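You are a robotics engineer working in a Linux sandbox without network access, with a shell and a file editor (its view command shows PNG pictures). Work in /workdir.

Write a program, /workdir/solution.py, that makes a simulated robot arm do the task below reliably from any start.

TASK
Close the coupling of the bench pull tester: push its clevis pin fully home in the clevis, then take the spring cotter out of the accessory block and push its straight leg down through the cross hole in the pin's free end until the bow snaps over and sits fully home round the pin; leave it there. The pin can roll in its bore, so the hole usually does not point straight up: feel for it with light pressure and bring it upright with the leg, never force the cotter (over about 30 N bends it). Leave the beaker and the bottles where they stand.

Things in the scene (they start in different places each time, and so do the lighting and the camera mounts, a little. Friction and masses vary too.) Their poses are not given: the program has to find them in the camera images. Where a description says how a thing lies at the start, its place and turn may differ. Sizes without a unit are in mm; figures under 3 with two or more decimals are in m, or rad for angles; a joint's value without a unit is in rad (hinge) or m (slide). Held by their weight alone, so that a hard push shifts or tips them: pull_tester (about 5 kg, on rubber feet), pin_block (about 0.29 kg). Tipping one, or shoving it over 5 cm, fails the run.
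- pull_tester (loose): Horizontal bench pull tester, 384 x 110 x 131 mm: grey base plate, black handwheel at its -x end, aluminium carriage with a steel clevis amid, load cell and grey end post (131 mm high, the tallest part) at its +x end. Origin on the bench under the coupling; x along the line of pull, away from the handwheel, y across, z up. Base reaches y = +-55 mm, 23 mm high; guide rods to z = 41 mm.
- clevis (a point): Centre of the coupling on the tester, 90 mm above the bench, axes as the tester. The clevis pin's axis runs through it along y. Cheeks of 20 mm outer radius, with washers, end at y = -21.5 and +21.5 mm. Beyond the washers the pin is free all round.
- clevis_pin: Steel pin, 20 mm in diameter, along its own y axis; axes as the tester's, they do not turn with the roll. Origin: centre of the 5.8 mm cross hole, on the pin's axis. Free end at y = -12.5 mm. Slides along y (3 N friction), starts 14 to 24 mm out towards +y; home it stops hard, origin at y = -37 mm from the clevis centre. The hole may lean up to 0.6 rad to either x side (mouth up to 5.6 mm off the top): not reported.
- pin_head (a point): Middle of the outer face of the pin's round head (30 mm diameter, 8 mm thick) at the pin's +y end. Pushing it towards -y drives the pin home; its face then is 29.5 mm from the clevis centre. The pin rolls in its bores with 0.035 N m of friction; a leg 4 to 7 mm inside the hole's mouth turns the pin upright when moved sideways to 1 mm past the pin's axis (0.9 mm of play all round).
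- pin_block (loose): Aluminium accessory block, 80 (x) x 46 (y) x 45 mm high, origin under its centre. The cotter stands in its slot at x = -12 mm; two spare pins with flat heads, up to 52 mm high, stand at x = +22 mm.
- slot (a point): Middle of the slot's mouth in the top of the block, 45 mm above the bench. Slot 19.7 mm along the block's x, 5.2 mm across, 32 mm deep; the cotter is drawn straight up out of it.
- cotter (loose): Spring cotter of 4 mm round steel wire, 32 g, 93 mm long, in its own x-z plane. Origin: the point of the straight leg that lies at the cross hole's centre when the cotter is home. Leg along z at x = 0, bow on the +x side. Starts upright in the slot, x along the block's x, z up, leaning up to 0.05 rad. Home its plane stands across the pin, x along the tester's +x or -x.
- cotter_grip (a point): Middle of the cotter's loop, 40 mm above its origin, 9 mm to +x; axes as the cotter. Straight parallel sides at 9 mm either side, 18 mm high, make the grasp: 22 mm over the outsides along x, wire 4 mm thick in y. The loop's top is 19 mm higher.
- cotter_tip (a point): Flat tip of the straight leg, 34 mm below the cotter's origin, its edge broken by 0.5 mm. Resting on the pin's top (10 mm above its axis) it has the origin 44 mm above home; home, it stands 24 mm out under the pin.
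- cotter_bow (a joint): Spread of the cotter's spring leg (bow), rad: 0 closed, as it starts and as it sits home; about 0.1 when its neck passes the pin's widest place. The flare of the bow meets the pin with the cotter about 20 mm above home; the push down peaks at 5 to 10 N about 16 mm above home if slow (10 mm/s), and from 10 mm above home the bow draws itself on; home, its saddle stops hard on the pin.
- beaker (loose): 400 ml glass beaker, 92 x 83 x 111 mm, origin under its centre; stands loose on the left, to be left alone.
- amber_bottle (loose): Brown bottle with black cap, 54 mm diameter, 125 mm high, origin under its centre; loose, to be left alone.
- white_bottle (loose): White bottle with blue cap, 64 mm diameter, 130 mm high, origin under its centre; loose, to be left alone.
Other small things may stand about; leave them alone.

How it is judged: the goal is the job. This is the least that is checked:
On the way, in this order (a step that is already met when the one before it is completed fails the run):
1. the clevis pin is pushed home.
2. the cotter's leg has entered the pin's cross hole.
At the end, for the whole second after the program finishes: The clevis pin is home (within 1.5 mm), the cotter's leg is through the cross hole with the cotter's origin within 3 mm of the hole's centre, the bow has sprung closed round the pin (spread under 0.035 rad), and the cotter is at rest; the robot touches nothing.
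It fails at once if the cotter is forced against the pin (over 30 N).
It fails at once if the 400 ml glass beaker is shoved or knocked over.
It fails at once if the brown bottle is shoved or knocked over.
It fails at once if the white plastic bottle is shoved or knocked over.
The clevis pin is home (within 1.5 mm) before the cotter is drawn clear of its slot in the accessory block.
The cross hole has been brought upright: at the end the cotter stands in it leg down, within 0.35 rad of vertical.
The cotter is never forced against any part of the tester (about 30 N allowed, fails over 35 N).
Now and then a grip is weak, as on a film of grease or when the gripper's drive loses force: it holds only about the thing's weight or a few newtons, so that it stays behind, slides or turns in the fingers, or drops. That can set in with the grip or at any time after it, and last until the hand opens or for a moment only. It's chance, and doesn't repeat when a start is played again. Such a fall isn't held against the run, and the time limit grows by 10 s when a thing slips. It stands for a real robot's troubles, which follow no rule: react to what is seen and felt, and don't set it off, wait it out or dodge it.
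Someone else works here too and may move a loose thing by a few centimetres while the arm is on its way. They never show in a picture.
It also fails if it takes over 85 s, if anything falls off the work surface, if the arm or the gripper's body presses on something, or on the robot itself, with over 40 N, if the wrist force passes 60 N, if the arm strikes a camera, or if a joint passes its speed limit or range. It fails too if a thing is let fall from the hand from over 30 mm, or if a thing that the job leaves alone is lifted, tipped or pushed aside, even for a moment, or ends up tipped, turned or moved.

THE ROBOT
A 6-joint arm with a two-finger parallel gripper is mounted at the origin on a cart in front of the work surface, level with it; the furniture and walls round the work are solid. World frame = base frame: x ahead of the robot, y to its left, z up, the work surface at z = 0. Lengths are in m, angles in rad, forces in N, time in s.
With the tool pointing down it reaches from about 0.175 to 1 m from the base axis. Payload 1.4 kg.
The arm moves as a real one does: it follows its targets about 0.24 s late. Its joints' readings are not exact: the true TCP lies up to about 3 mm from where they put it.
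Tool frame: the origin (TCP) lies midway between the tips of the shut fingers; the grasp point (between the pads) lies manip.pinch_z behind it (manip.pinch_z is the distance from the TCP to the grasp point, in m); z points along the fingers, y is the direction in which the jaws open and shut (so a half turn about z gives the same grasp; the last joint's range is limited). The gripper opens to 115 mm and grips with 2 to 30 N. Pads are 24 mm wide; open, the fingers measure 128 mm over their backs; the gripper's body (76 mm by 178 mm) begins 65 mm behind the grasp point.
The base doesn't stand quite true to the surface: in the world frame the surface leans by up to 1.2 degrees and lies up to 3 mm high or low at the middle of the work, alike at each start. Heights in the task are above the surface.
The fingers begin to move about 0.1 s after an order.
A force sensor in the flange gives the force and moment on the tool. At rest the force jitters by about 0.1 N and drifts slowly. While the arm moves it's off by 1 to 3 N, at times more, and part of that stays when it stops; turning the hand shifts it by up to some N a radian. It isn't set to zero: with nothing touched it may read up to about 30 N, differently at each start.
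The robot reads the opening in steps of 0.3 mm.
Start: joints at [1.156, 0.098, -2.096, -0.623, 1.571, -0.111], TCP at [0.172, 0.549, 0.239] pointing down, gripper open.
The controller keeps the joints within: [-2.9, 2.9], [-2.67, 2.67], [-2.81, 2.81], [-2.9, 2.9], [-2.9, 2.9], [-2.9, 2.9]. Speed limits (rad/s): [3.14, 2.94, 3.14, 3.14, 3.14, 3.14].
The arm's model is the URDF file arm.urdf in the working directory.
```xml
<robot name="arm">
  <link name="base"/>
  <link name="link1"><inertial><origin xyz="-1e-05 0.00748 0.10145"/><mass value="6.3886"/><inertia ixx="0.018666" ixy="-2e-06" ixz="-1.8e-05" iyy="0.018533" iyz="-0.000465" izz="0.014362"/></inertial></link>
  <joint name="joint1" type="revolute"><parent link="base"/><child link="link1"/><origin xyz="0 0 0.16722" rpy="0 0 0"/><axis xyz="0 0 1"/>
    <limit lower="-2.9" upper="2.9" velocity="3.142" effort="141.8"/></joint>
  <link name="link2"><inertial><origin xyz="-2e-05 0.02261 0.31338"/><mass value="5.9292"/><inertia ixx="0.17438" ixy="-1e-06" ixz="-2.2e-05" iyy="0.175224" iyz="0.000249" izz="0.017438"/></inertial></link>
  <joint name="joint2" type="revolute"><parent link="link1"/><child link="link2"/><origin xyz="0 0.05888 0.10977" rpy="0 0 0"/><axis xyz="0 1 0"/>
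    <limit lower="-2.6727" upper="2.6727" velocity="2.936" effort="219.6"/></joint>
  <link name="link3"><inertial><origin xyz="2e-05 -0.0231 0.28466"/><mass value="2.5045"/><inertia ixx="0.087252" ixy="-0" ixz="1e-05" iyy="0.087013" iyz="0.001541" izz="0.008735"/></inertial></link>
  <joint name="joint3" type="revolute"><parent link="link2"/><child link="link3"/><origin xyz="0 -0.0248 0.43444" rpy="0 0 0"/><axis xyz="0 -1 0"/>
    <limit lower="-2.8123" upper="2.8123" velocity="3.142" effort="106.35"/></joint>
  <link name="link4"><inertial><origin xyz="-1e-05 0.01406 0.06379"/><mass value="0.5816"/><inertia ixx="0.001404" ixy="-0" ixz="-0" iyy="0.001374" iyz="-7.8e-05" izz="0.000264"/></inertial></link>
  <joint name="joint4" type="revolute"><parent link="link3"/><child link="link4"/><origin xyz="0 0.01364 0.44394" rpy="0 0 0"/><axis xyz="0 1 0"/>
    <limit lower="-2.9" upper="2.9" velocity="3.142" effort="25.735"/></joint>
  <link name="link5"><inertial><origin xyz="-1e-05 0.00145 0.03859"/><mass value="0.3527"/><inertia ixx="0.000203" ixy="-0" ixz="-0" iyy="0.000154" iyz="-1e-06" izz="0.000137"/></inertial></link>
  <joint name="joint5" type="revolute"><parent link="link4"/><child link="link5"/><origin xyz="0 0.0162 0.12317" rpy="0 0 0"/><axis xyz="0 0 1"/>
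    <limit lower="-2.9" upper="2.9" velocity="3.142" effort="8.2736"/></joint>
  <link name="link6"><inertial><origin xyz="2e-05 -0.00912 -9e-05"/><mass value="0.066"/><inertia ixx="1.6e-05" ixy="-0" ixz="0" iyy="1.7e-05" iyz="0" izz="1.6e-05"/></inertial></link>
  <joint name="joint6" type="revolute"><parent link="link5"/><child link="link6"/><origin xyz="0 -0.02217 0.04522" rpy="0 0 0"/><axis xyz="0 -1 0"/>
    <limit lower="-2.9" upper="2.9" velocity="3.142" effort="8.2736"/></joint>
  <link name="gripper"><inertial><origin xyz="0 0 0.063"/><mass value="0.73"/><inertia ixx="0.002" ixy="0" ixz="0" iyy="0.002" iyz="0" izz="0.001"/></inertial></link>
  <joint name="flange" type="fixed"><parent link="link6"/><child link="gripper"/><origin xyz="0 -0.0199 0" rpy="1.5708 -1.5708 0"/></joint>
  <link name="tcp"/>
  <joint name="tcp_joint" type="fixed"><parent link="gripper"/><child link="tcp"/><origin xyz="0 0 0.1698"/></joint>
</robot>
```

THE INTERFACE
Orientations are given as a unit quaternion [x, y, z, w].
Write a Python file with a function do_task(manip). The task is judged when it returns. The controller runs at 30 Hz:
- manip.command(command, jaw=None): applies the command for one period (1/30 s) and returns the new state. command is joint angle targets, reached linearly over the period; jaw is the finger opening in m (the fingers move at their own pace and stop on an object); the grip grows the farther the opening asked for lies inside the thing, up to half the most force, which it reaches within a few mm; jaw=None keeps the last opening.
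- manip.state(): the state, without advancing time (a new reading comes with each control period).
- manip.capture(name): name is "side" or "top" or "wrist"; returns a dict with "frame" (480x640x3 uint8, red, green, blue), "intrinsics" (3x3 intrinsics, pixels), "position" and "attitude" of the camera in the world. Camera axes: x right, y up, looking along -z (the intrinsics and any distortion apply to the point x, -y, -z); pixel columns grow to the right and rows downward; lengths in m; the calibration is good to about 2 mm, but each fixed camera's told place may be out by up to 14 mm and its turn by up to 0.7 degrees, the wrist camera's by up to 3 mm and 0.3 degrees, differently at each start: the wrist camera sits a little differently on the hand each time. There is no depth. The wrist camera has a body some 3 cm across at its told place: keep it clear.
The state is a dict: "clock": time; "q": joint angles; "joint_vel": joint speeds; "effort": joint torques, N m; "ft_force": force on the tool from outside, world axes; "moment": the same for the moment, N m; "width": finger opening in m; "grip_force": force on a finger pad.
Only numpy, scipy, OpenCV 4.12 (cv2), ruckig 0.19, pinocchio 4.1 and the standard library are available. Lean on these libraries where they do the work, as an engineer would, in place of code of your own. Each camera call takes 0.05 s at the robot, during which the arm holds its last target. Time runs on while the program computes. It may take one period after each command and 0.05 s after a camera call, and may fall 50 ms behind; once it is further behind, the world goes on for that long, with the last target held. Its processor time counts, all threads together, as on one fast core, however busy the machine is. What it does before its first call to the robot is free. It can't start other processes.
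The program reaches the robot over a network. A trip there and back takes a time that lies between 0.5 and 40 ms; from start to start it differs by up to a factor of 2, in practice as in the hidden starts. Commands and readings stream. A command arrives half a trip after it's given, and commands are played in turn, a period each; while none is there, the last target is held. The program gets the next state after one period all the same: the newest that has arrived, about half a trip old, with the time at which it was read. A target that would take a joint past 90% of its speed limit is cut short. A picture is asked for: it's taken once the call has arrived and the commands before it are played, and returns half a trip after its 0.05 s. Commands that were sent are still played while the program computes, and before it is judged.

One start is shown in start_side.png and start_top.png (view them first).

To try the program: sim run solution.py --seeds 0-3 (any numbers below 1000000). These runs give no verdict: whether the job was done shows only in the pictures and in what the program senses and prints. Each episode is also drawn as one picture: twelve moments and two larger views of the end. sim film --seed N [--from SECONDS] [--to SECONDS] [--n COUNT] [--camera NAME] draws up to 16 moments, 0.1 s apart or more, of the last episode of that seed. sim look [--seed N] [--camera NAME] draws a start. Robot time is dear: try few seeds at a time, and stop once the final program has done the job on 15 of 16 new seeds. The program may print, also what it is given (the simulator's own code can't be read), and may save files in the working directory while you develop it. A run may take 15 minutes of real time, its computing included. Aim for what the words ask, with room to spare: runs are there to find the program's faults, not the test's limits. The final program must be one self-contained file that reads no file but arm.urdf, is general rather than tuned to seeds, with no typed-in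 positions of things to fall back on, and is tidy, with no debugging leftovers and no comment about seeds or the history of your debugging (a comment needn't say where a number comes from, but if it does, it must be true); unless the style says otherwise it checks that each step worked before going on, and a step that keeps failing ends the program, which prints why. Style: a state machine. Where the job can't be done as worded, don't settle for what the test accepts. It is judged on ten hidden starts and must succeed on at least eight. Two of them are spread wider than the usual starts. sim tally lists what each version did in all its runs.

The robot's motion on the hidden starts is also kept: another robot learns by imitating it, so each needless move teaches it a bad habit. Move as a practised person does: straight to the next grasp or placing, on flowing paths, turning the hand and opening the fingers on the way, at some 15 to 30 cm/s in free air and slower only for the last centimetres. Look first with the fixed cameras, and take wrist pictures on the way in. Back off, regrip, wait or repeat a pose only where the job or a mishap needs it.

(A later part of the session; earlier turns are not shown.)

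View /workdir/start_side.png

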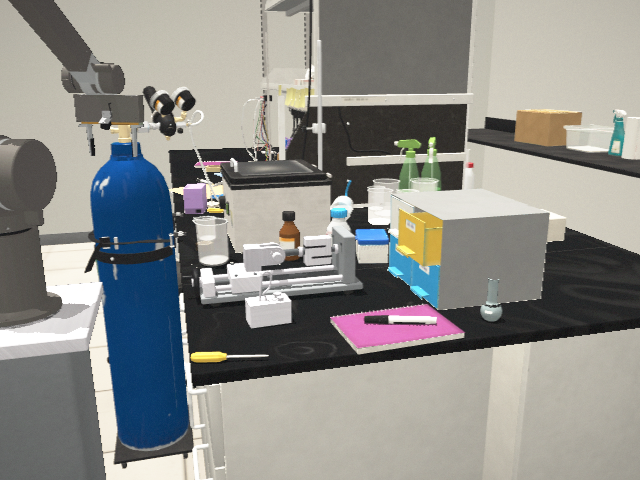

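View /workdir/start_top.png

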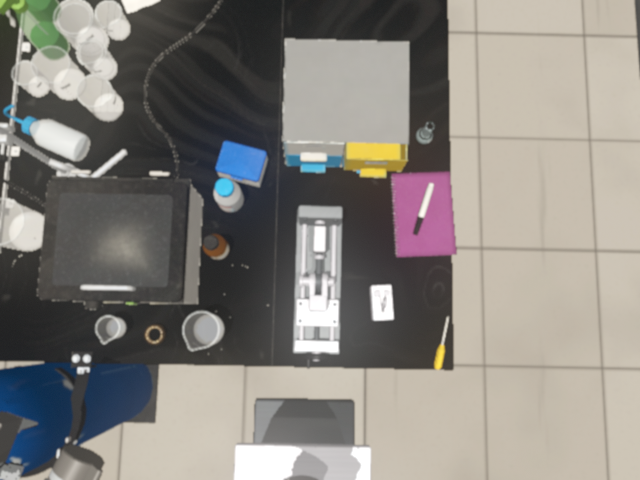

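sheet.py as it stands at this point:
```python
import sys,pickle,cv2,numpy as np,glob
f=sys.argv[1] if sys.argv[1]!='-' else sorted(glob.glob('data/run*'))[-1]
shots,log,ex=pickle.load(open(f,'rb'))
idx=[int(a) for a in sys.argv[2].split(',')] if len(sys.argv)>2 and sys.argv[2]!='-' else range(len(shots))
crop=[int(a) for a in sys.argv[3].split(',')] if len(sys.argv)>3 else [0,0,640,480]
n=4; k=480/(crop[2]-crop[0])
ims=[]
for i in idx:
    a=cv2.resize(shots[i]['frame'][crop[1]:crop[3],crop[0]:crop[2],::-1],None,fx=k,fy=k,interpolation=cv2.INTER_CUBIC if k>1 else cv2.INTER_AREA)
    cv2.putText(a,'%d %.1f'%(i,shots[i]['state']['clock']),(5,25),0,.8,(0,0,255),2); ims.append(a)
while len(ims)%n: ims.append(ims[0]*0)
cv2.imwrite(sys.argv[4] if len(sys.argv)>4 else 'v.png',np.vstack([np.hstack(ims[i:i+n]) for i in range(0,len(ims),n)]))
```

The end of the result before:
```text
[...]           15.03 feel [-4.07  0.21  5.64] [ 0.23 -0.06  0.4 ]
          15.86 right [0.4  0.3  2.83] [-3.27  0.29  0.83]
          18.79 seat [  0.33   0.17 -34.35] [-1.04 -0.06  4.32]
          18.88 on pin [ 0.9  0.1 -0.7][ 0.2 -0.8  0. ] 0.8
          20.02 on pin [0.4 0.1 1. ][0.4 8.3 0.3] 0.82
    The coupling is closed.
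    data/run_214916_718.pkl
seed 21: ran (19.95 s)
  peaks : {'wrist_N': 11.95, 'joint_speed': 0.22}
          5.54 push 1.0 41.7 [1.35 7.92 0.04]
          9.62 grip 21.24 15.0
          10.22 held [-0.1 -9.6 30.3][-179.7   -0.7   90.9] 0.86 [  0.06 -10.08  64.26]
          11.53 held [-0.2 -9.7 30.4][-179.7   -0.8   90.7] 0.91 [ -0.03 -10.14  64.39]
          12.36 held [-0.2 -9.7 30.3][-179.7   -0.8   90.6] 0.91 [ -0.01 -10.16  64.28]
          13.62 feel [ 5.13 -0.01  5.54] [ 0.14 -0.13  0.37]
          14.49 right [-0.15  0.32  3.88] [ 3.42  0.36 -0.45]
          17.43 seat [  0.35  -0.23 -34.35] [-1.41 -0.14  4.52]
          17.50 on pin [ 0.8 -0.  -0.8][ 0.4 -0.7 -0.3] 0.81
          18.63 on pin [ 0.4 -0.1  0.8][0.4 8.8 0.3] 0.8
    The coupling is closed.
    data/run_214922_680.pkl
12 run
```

```bash
cd /workdir; grep -E "^seed .*ran|first|locate|pin out|slot \[| hole " last.log | awk '/^seed/{printf "\n%s %s",$1,$2} /first/{printf " | %s f%s",$1,$3} /locate/{printf ">%s",$NF} /pin out/{printf " PO%s",$4} /slot/{printf " S%s,%s",$3,$4} / hole /{printf " H%s,%s,%s",$3,$4,$5}'; python sheet.py data/run_214895_768.pkl - 0,0,640,480 v1.png;  python sheet.py data/run_214918_394.pkl - 0,0,640,480 v2.png; python -c "
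import cv2,numpy as np
cv2.imwrite('v.png',np.vstack([cv2.imread('v1.png')[360:1080],cv2.imread('v2.png')[360:1080]]))"
```

View /workdir/v.png

```text

seed 10: | 3.02 f0.3>0.83 | 3.66 f0.87>0.87 | 6.80 f0.75>0.75 PO-1.5 H-0.34,-0.2,0.99 | 7.74 f0.99>0.99 | 8.28 f0.93>0.93 S[0.9,0.39] | 11.40 f0.79>0.79 H-0.36,0.0,0.87 | 12.25 f0.81>0.81 H-0.38,0.0,0.9 | 18.31 f0.82>0.82
seed 11: | 3.10 f0.43>0.68 | 3.78 f0.77>0.77 | 7.00 f0.52>0.52 PO0.5 H0.48,-1.2,0.67 | 8.12 f0.38>0.81 | 8.67 f0.94>0.94 S[0.68,0.33] | 11.87 f0.55>0.55 H0.5,1.4,0.93 | 13.58 f0.73>0.73 H0.52,0.2,0.9 | 19.92 f0.72>0.72
seed 12: | 2.83 f0.22>0.87 | 3.48 f0.92>0.92 | 6.66 f0.78>0.78 PO0.25 H-0.22,-1.0,0.96 | 7.51 f0.06>0.96 | 8.12 f0.96>0.96 S[0.9,0.24] | 11.14 f0.78>0.78 H-0.26,0.0,1.0 | 12.06 f0.84>0.84 H-0.26,0.0,0.97 | 17.88 f0.85>0.85
seed 13: | 3.08 f0.11>0.83 | 3.96 f0.86>0.86 | 7.17 f0.72>0.72 PO0.5 H0.24,-1.4,0.57 | 7.98 f0.01>0.97 | 8.60 f0.92>0.92 S[0.87,0.42] | 13.25 f0.76>0.76 H0.48,0.0,0.91 | 14.12 f0.76>0.76 H0.48,0.4,0.45 | 20.15 f0.76>0.76
seed 14: | 2.62 f0.17>0.84 | 3.26 f0.91>0.91 | 6.43 f0.72>0.72 PO0.5 H0.04,-0.2,1.0 | 6.98 f0.1>0.97 | 7.62 f0.98>0.98 S[0.71,0.3 | 11.38 f0.71>0.71 H0.04,0.2,0.69 | 12.22 f0.74>0.74 H0.08,0.0,0.9 | 17.42 f0.74>0.74
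seed 15: | 2.48 f0.17>0.56 | 3.83 f0.89>0.89 | 6.97 f0.49>0.49 | 8.51 f0.15>0.6 | 9.48 f0.47>0.94 | 9.99 f0.97>0.97 S[0.72,0.2 | 13.84 f0.54>0.54 H-0.3,1.6,0.69 | 15.62 f0.82>0.82 H-0.34,0.4,0.66 | 21.76 f0.83>0.83
seed 16: | 2.70 f0.17>0.77 | 3.41 f0.79>0.79 | 6.51 f0.73>0.73 PO0.5 H-0.46,-0.8,0.88 | 7.92 f0.19>0.92 | 8.45 f0.96>0.96 S[0.88,0.37] | 11.96 f0.78>0.78 H-0.5,-0.2,0.94 | 12.80 f0.79>0.79 H-0.48,0.0,0.74 | 18.90 f0.79>0.79
seed 17: | 2.83 f0.2>0.79 | 3.50 f0.8>0.8 | 6.64 f0.73>0.73 PO0.5 H-0.08,0.0,1.0 | 7.45 f0.48>0.86 | 8.07 f0.9>0.9 S[0.9,0.29] | 11.27 f0.76>0.76 H-0.08,-0.2,1.0 | 12.14 f0.76>0.76 H-0.1,0.0,0.98 | 17.89 f0.8>0.8
seed 18: | 2.77 f0.16>0.74 | 3.41 f0.21>0.73 | 3.92 f0.74>0.74 | 7.17 f0.56>0.57 PO-0.75 H0.12,0.4,0.52 | 8.39 f0.18>0.95 | 9.01 f0.98>0.98 S[0.8,0.31] | 12.54 f0.47>0.49 | 13.59 f0.8>0.8 H0.08,0.0,0.85 | 14.31 f0.79>0.79 H0.08,0.0,0.78 | 20.04 f0.77>0.77
seed 19: | 2.70 f0.16>0.66 | 3.33 f0.92>0.92 | 6.51 f0.45>0.5 | 7.61 f0.04>0.74 | 8.54 f0.94>0.94 S[0.71,0.36] | 11.92 f0.51>0.51 H0.28,1.4,0.89 | 13.58 f0.78>0.78 H0.24,0.0,0.81 | 19.46 f0.78>0.78
seed 20: | 2.80 f0.17>0.74 | 3.54 f0.72>0.72 | 6.72 f0.74>0.74 PO-0.25 H-0.44,-0.4,1.0 | 7.81 f0.14>0.97 | 8.45 f1.0>1.0 S[0.44,0.29] | 12.05 f0.58>0.58 H-0.4,0.2,0.74 | 13.76 f0.66>0.66 H-0.44,0.0,0.99 | 19.93 f0.64>0.64
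seed 21: | 3.00 f0.17>0.74 | 3.64 f0.77>0.77 | 6.81 f0.7>0.7 PO-0.0 H0.5,-0.4,1.0 | 7.72 f0.06>0.91 | 8.35 f0.97>0.97 S[0.88,0.24] | 11.53 f0.76>0.76 H0.52,0.2,0.83 | 12.39 f0.75>0.75 H0.54,-0.4,0.98 | 18.53 f0.77>0.77
```

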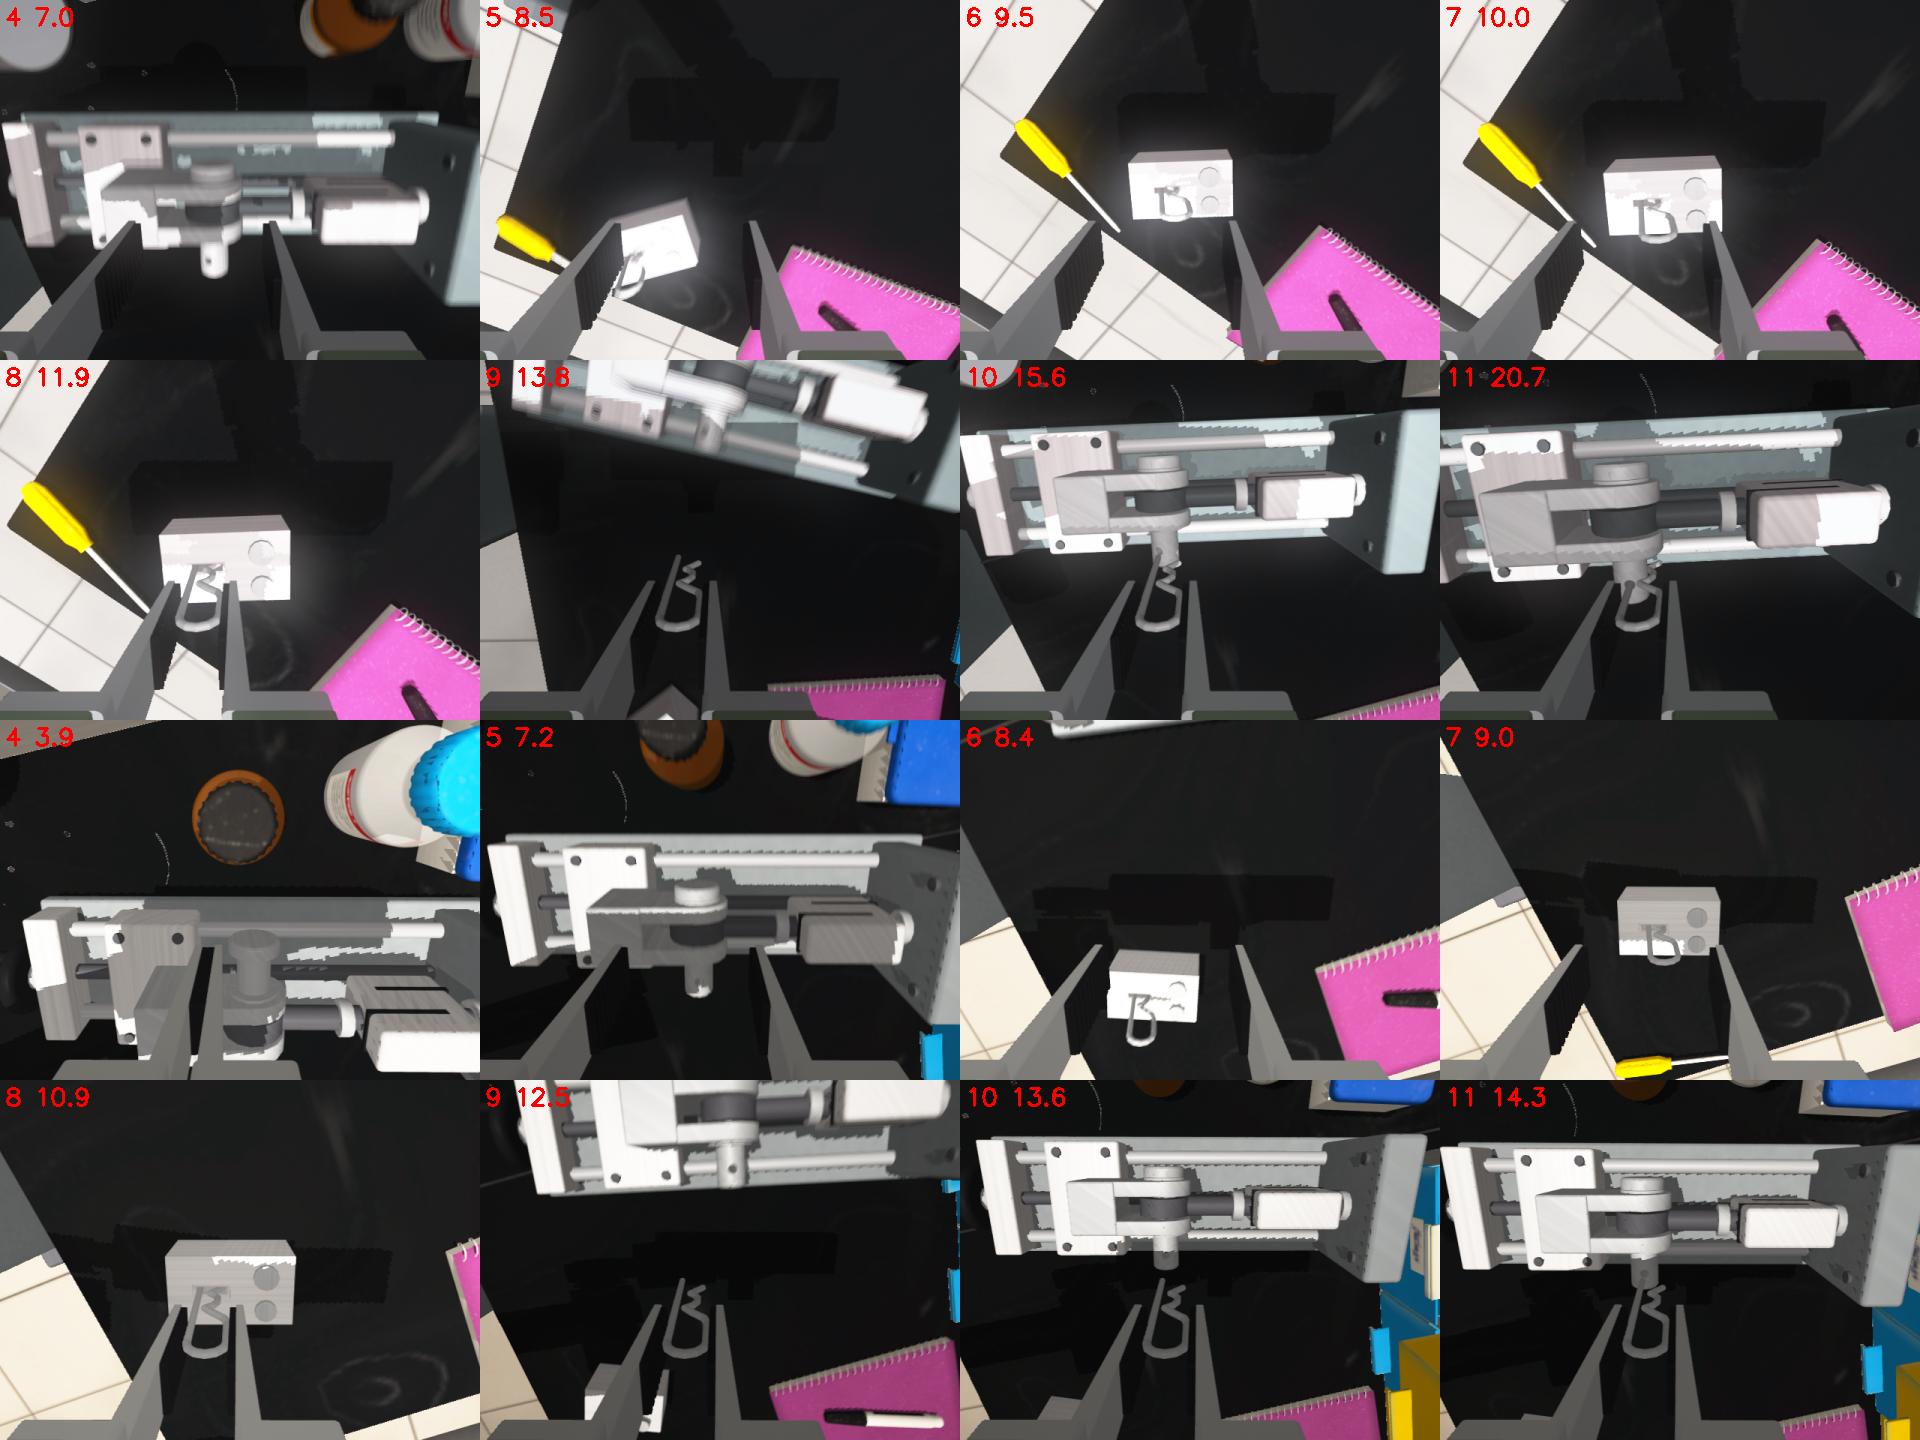

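```bash
cd /workdir; python sheet.py data/run_214916_718.pkl 6,7,9,10 200,160,400,380 v1.png; python sheet.py data/run_214854_382.pkl 4,6,8,9 200,160,400,380 v2.png;python -c "
import cv2,numpy as np
cv2.imwrite('v.png',np.vstack([cv2.imread('v1.png'),cv2.imread('v2.png')]))"
```

View /workdir/v.png

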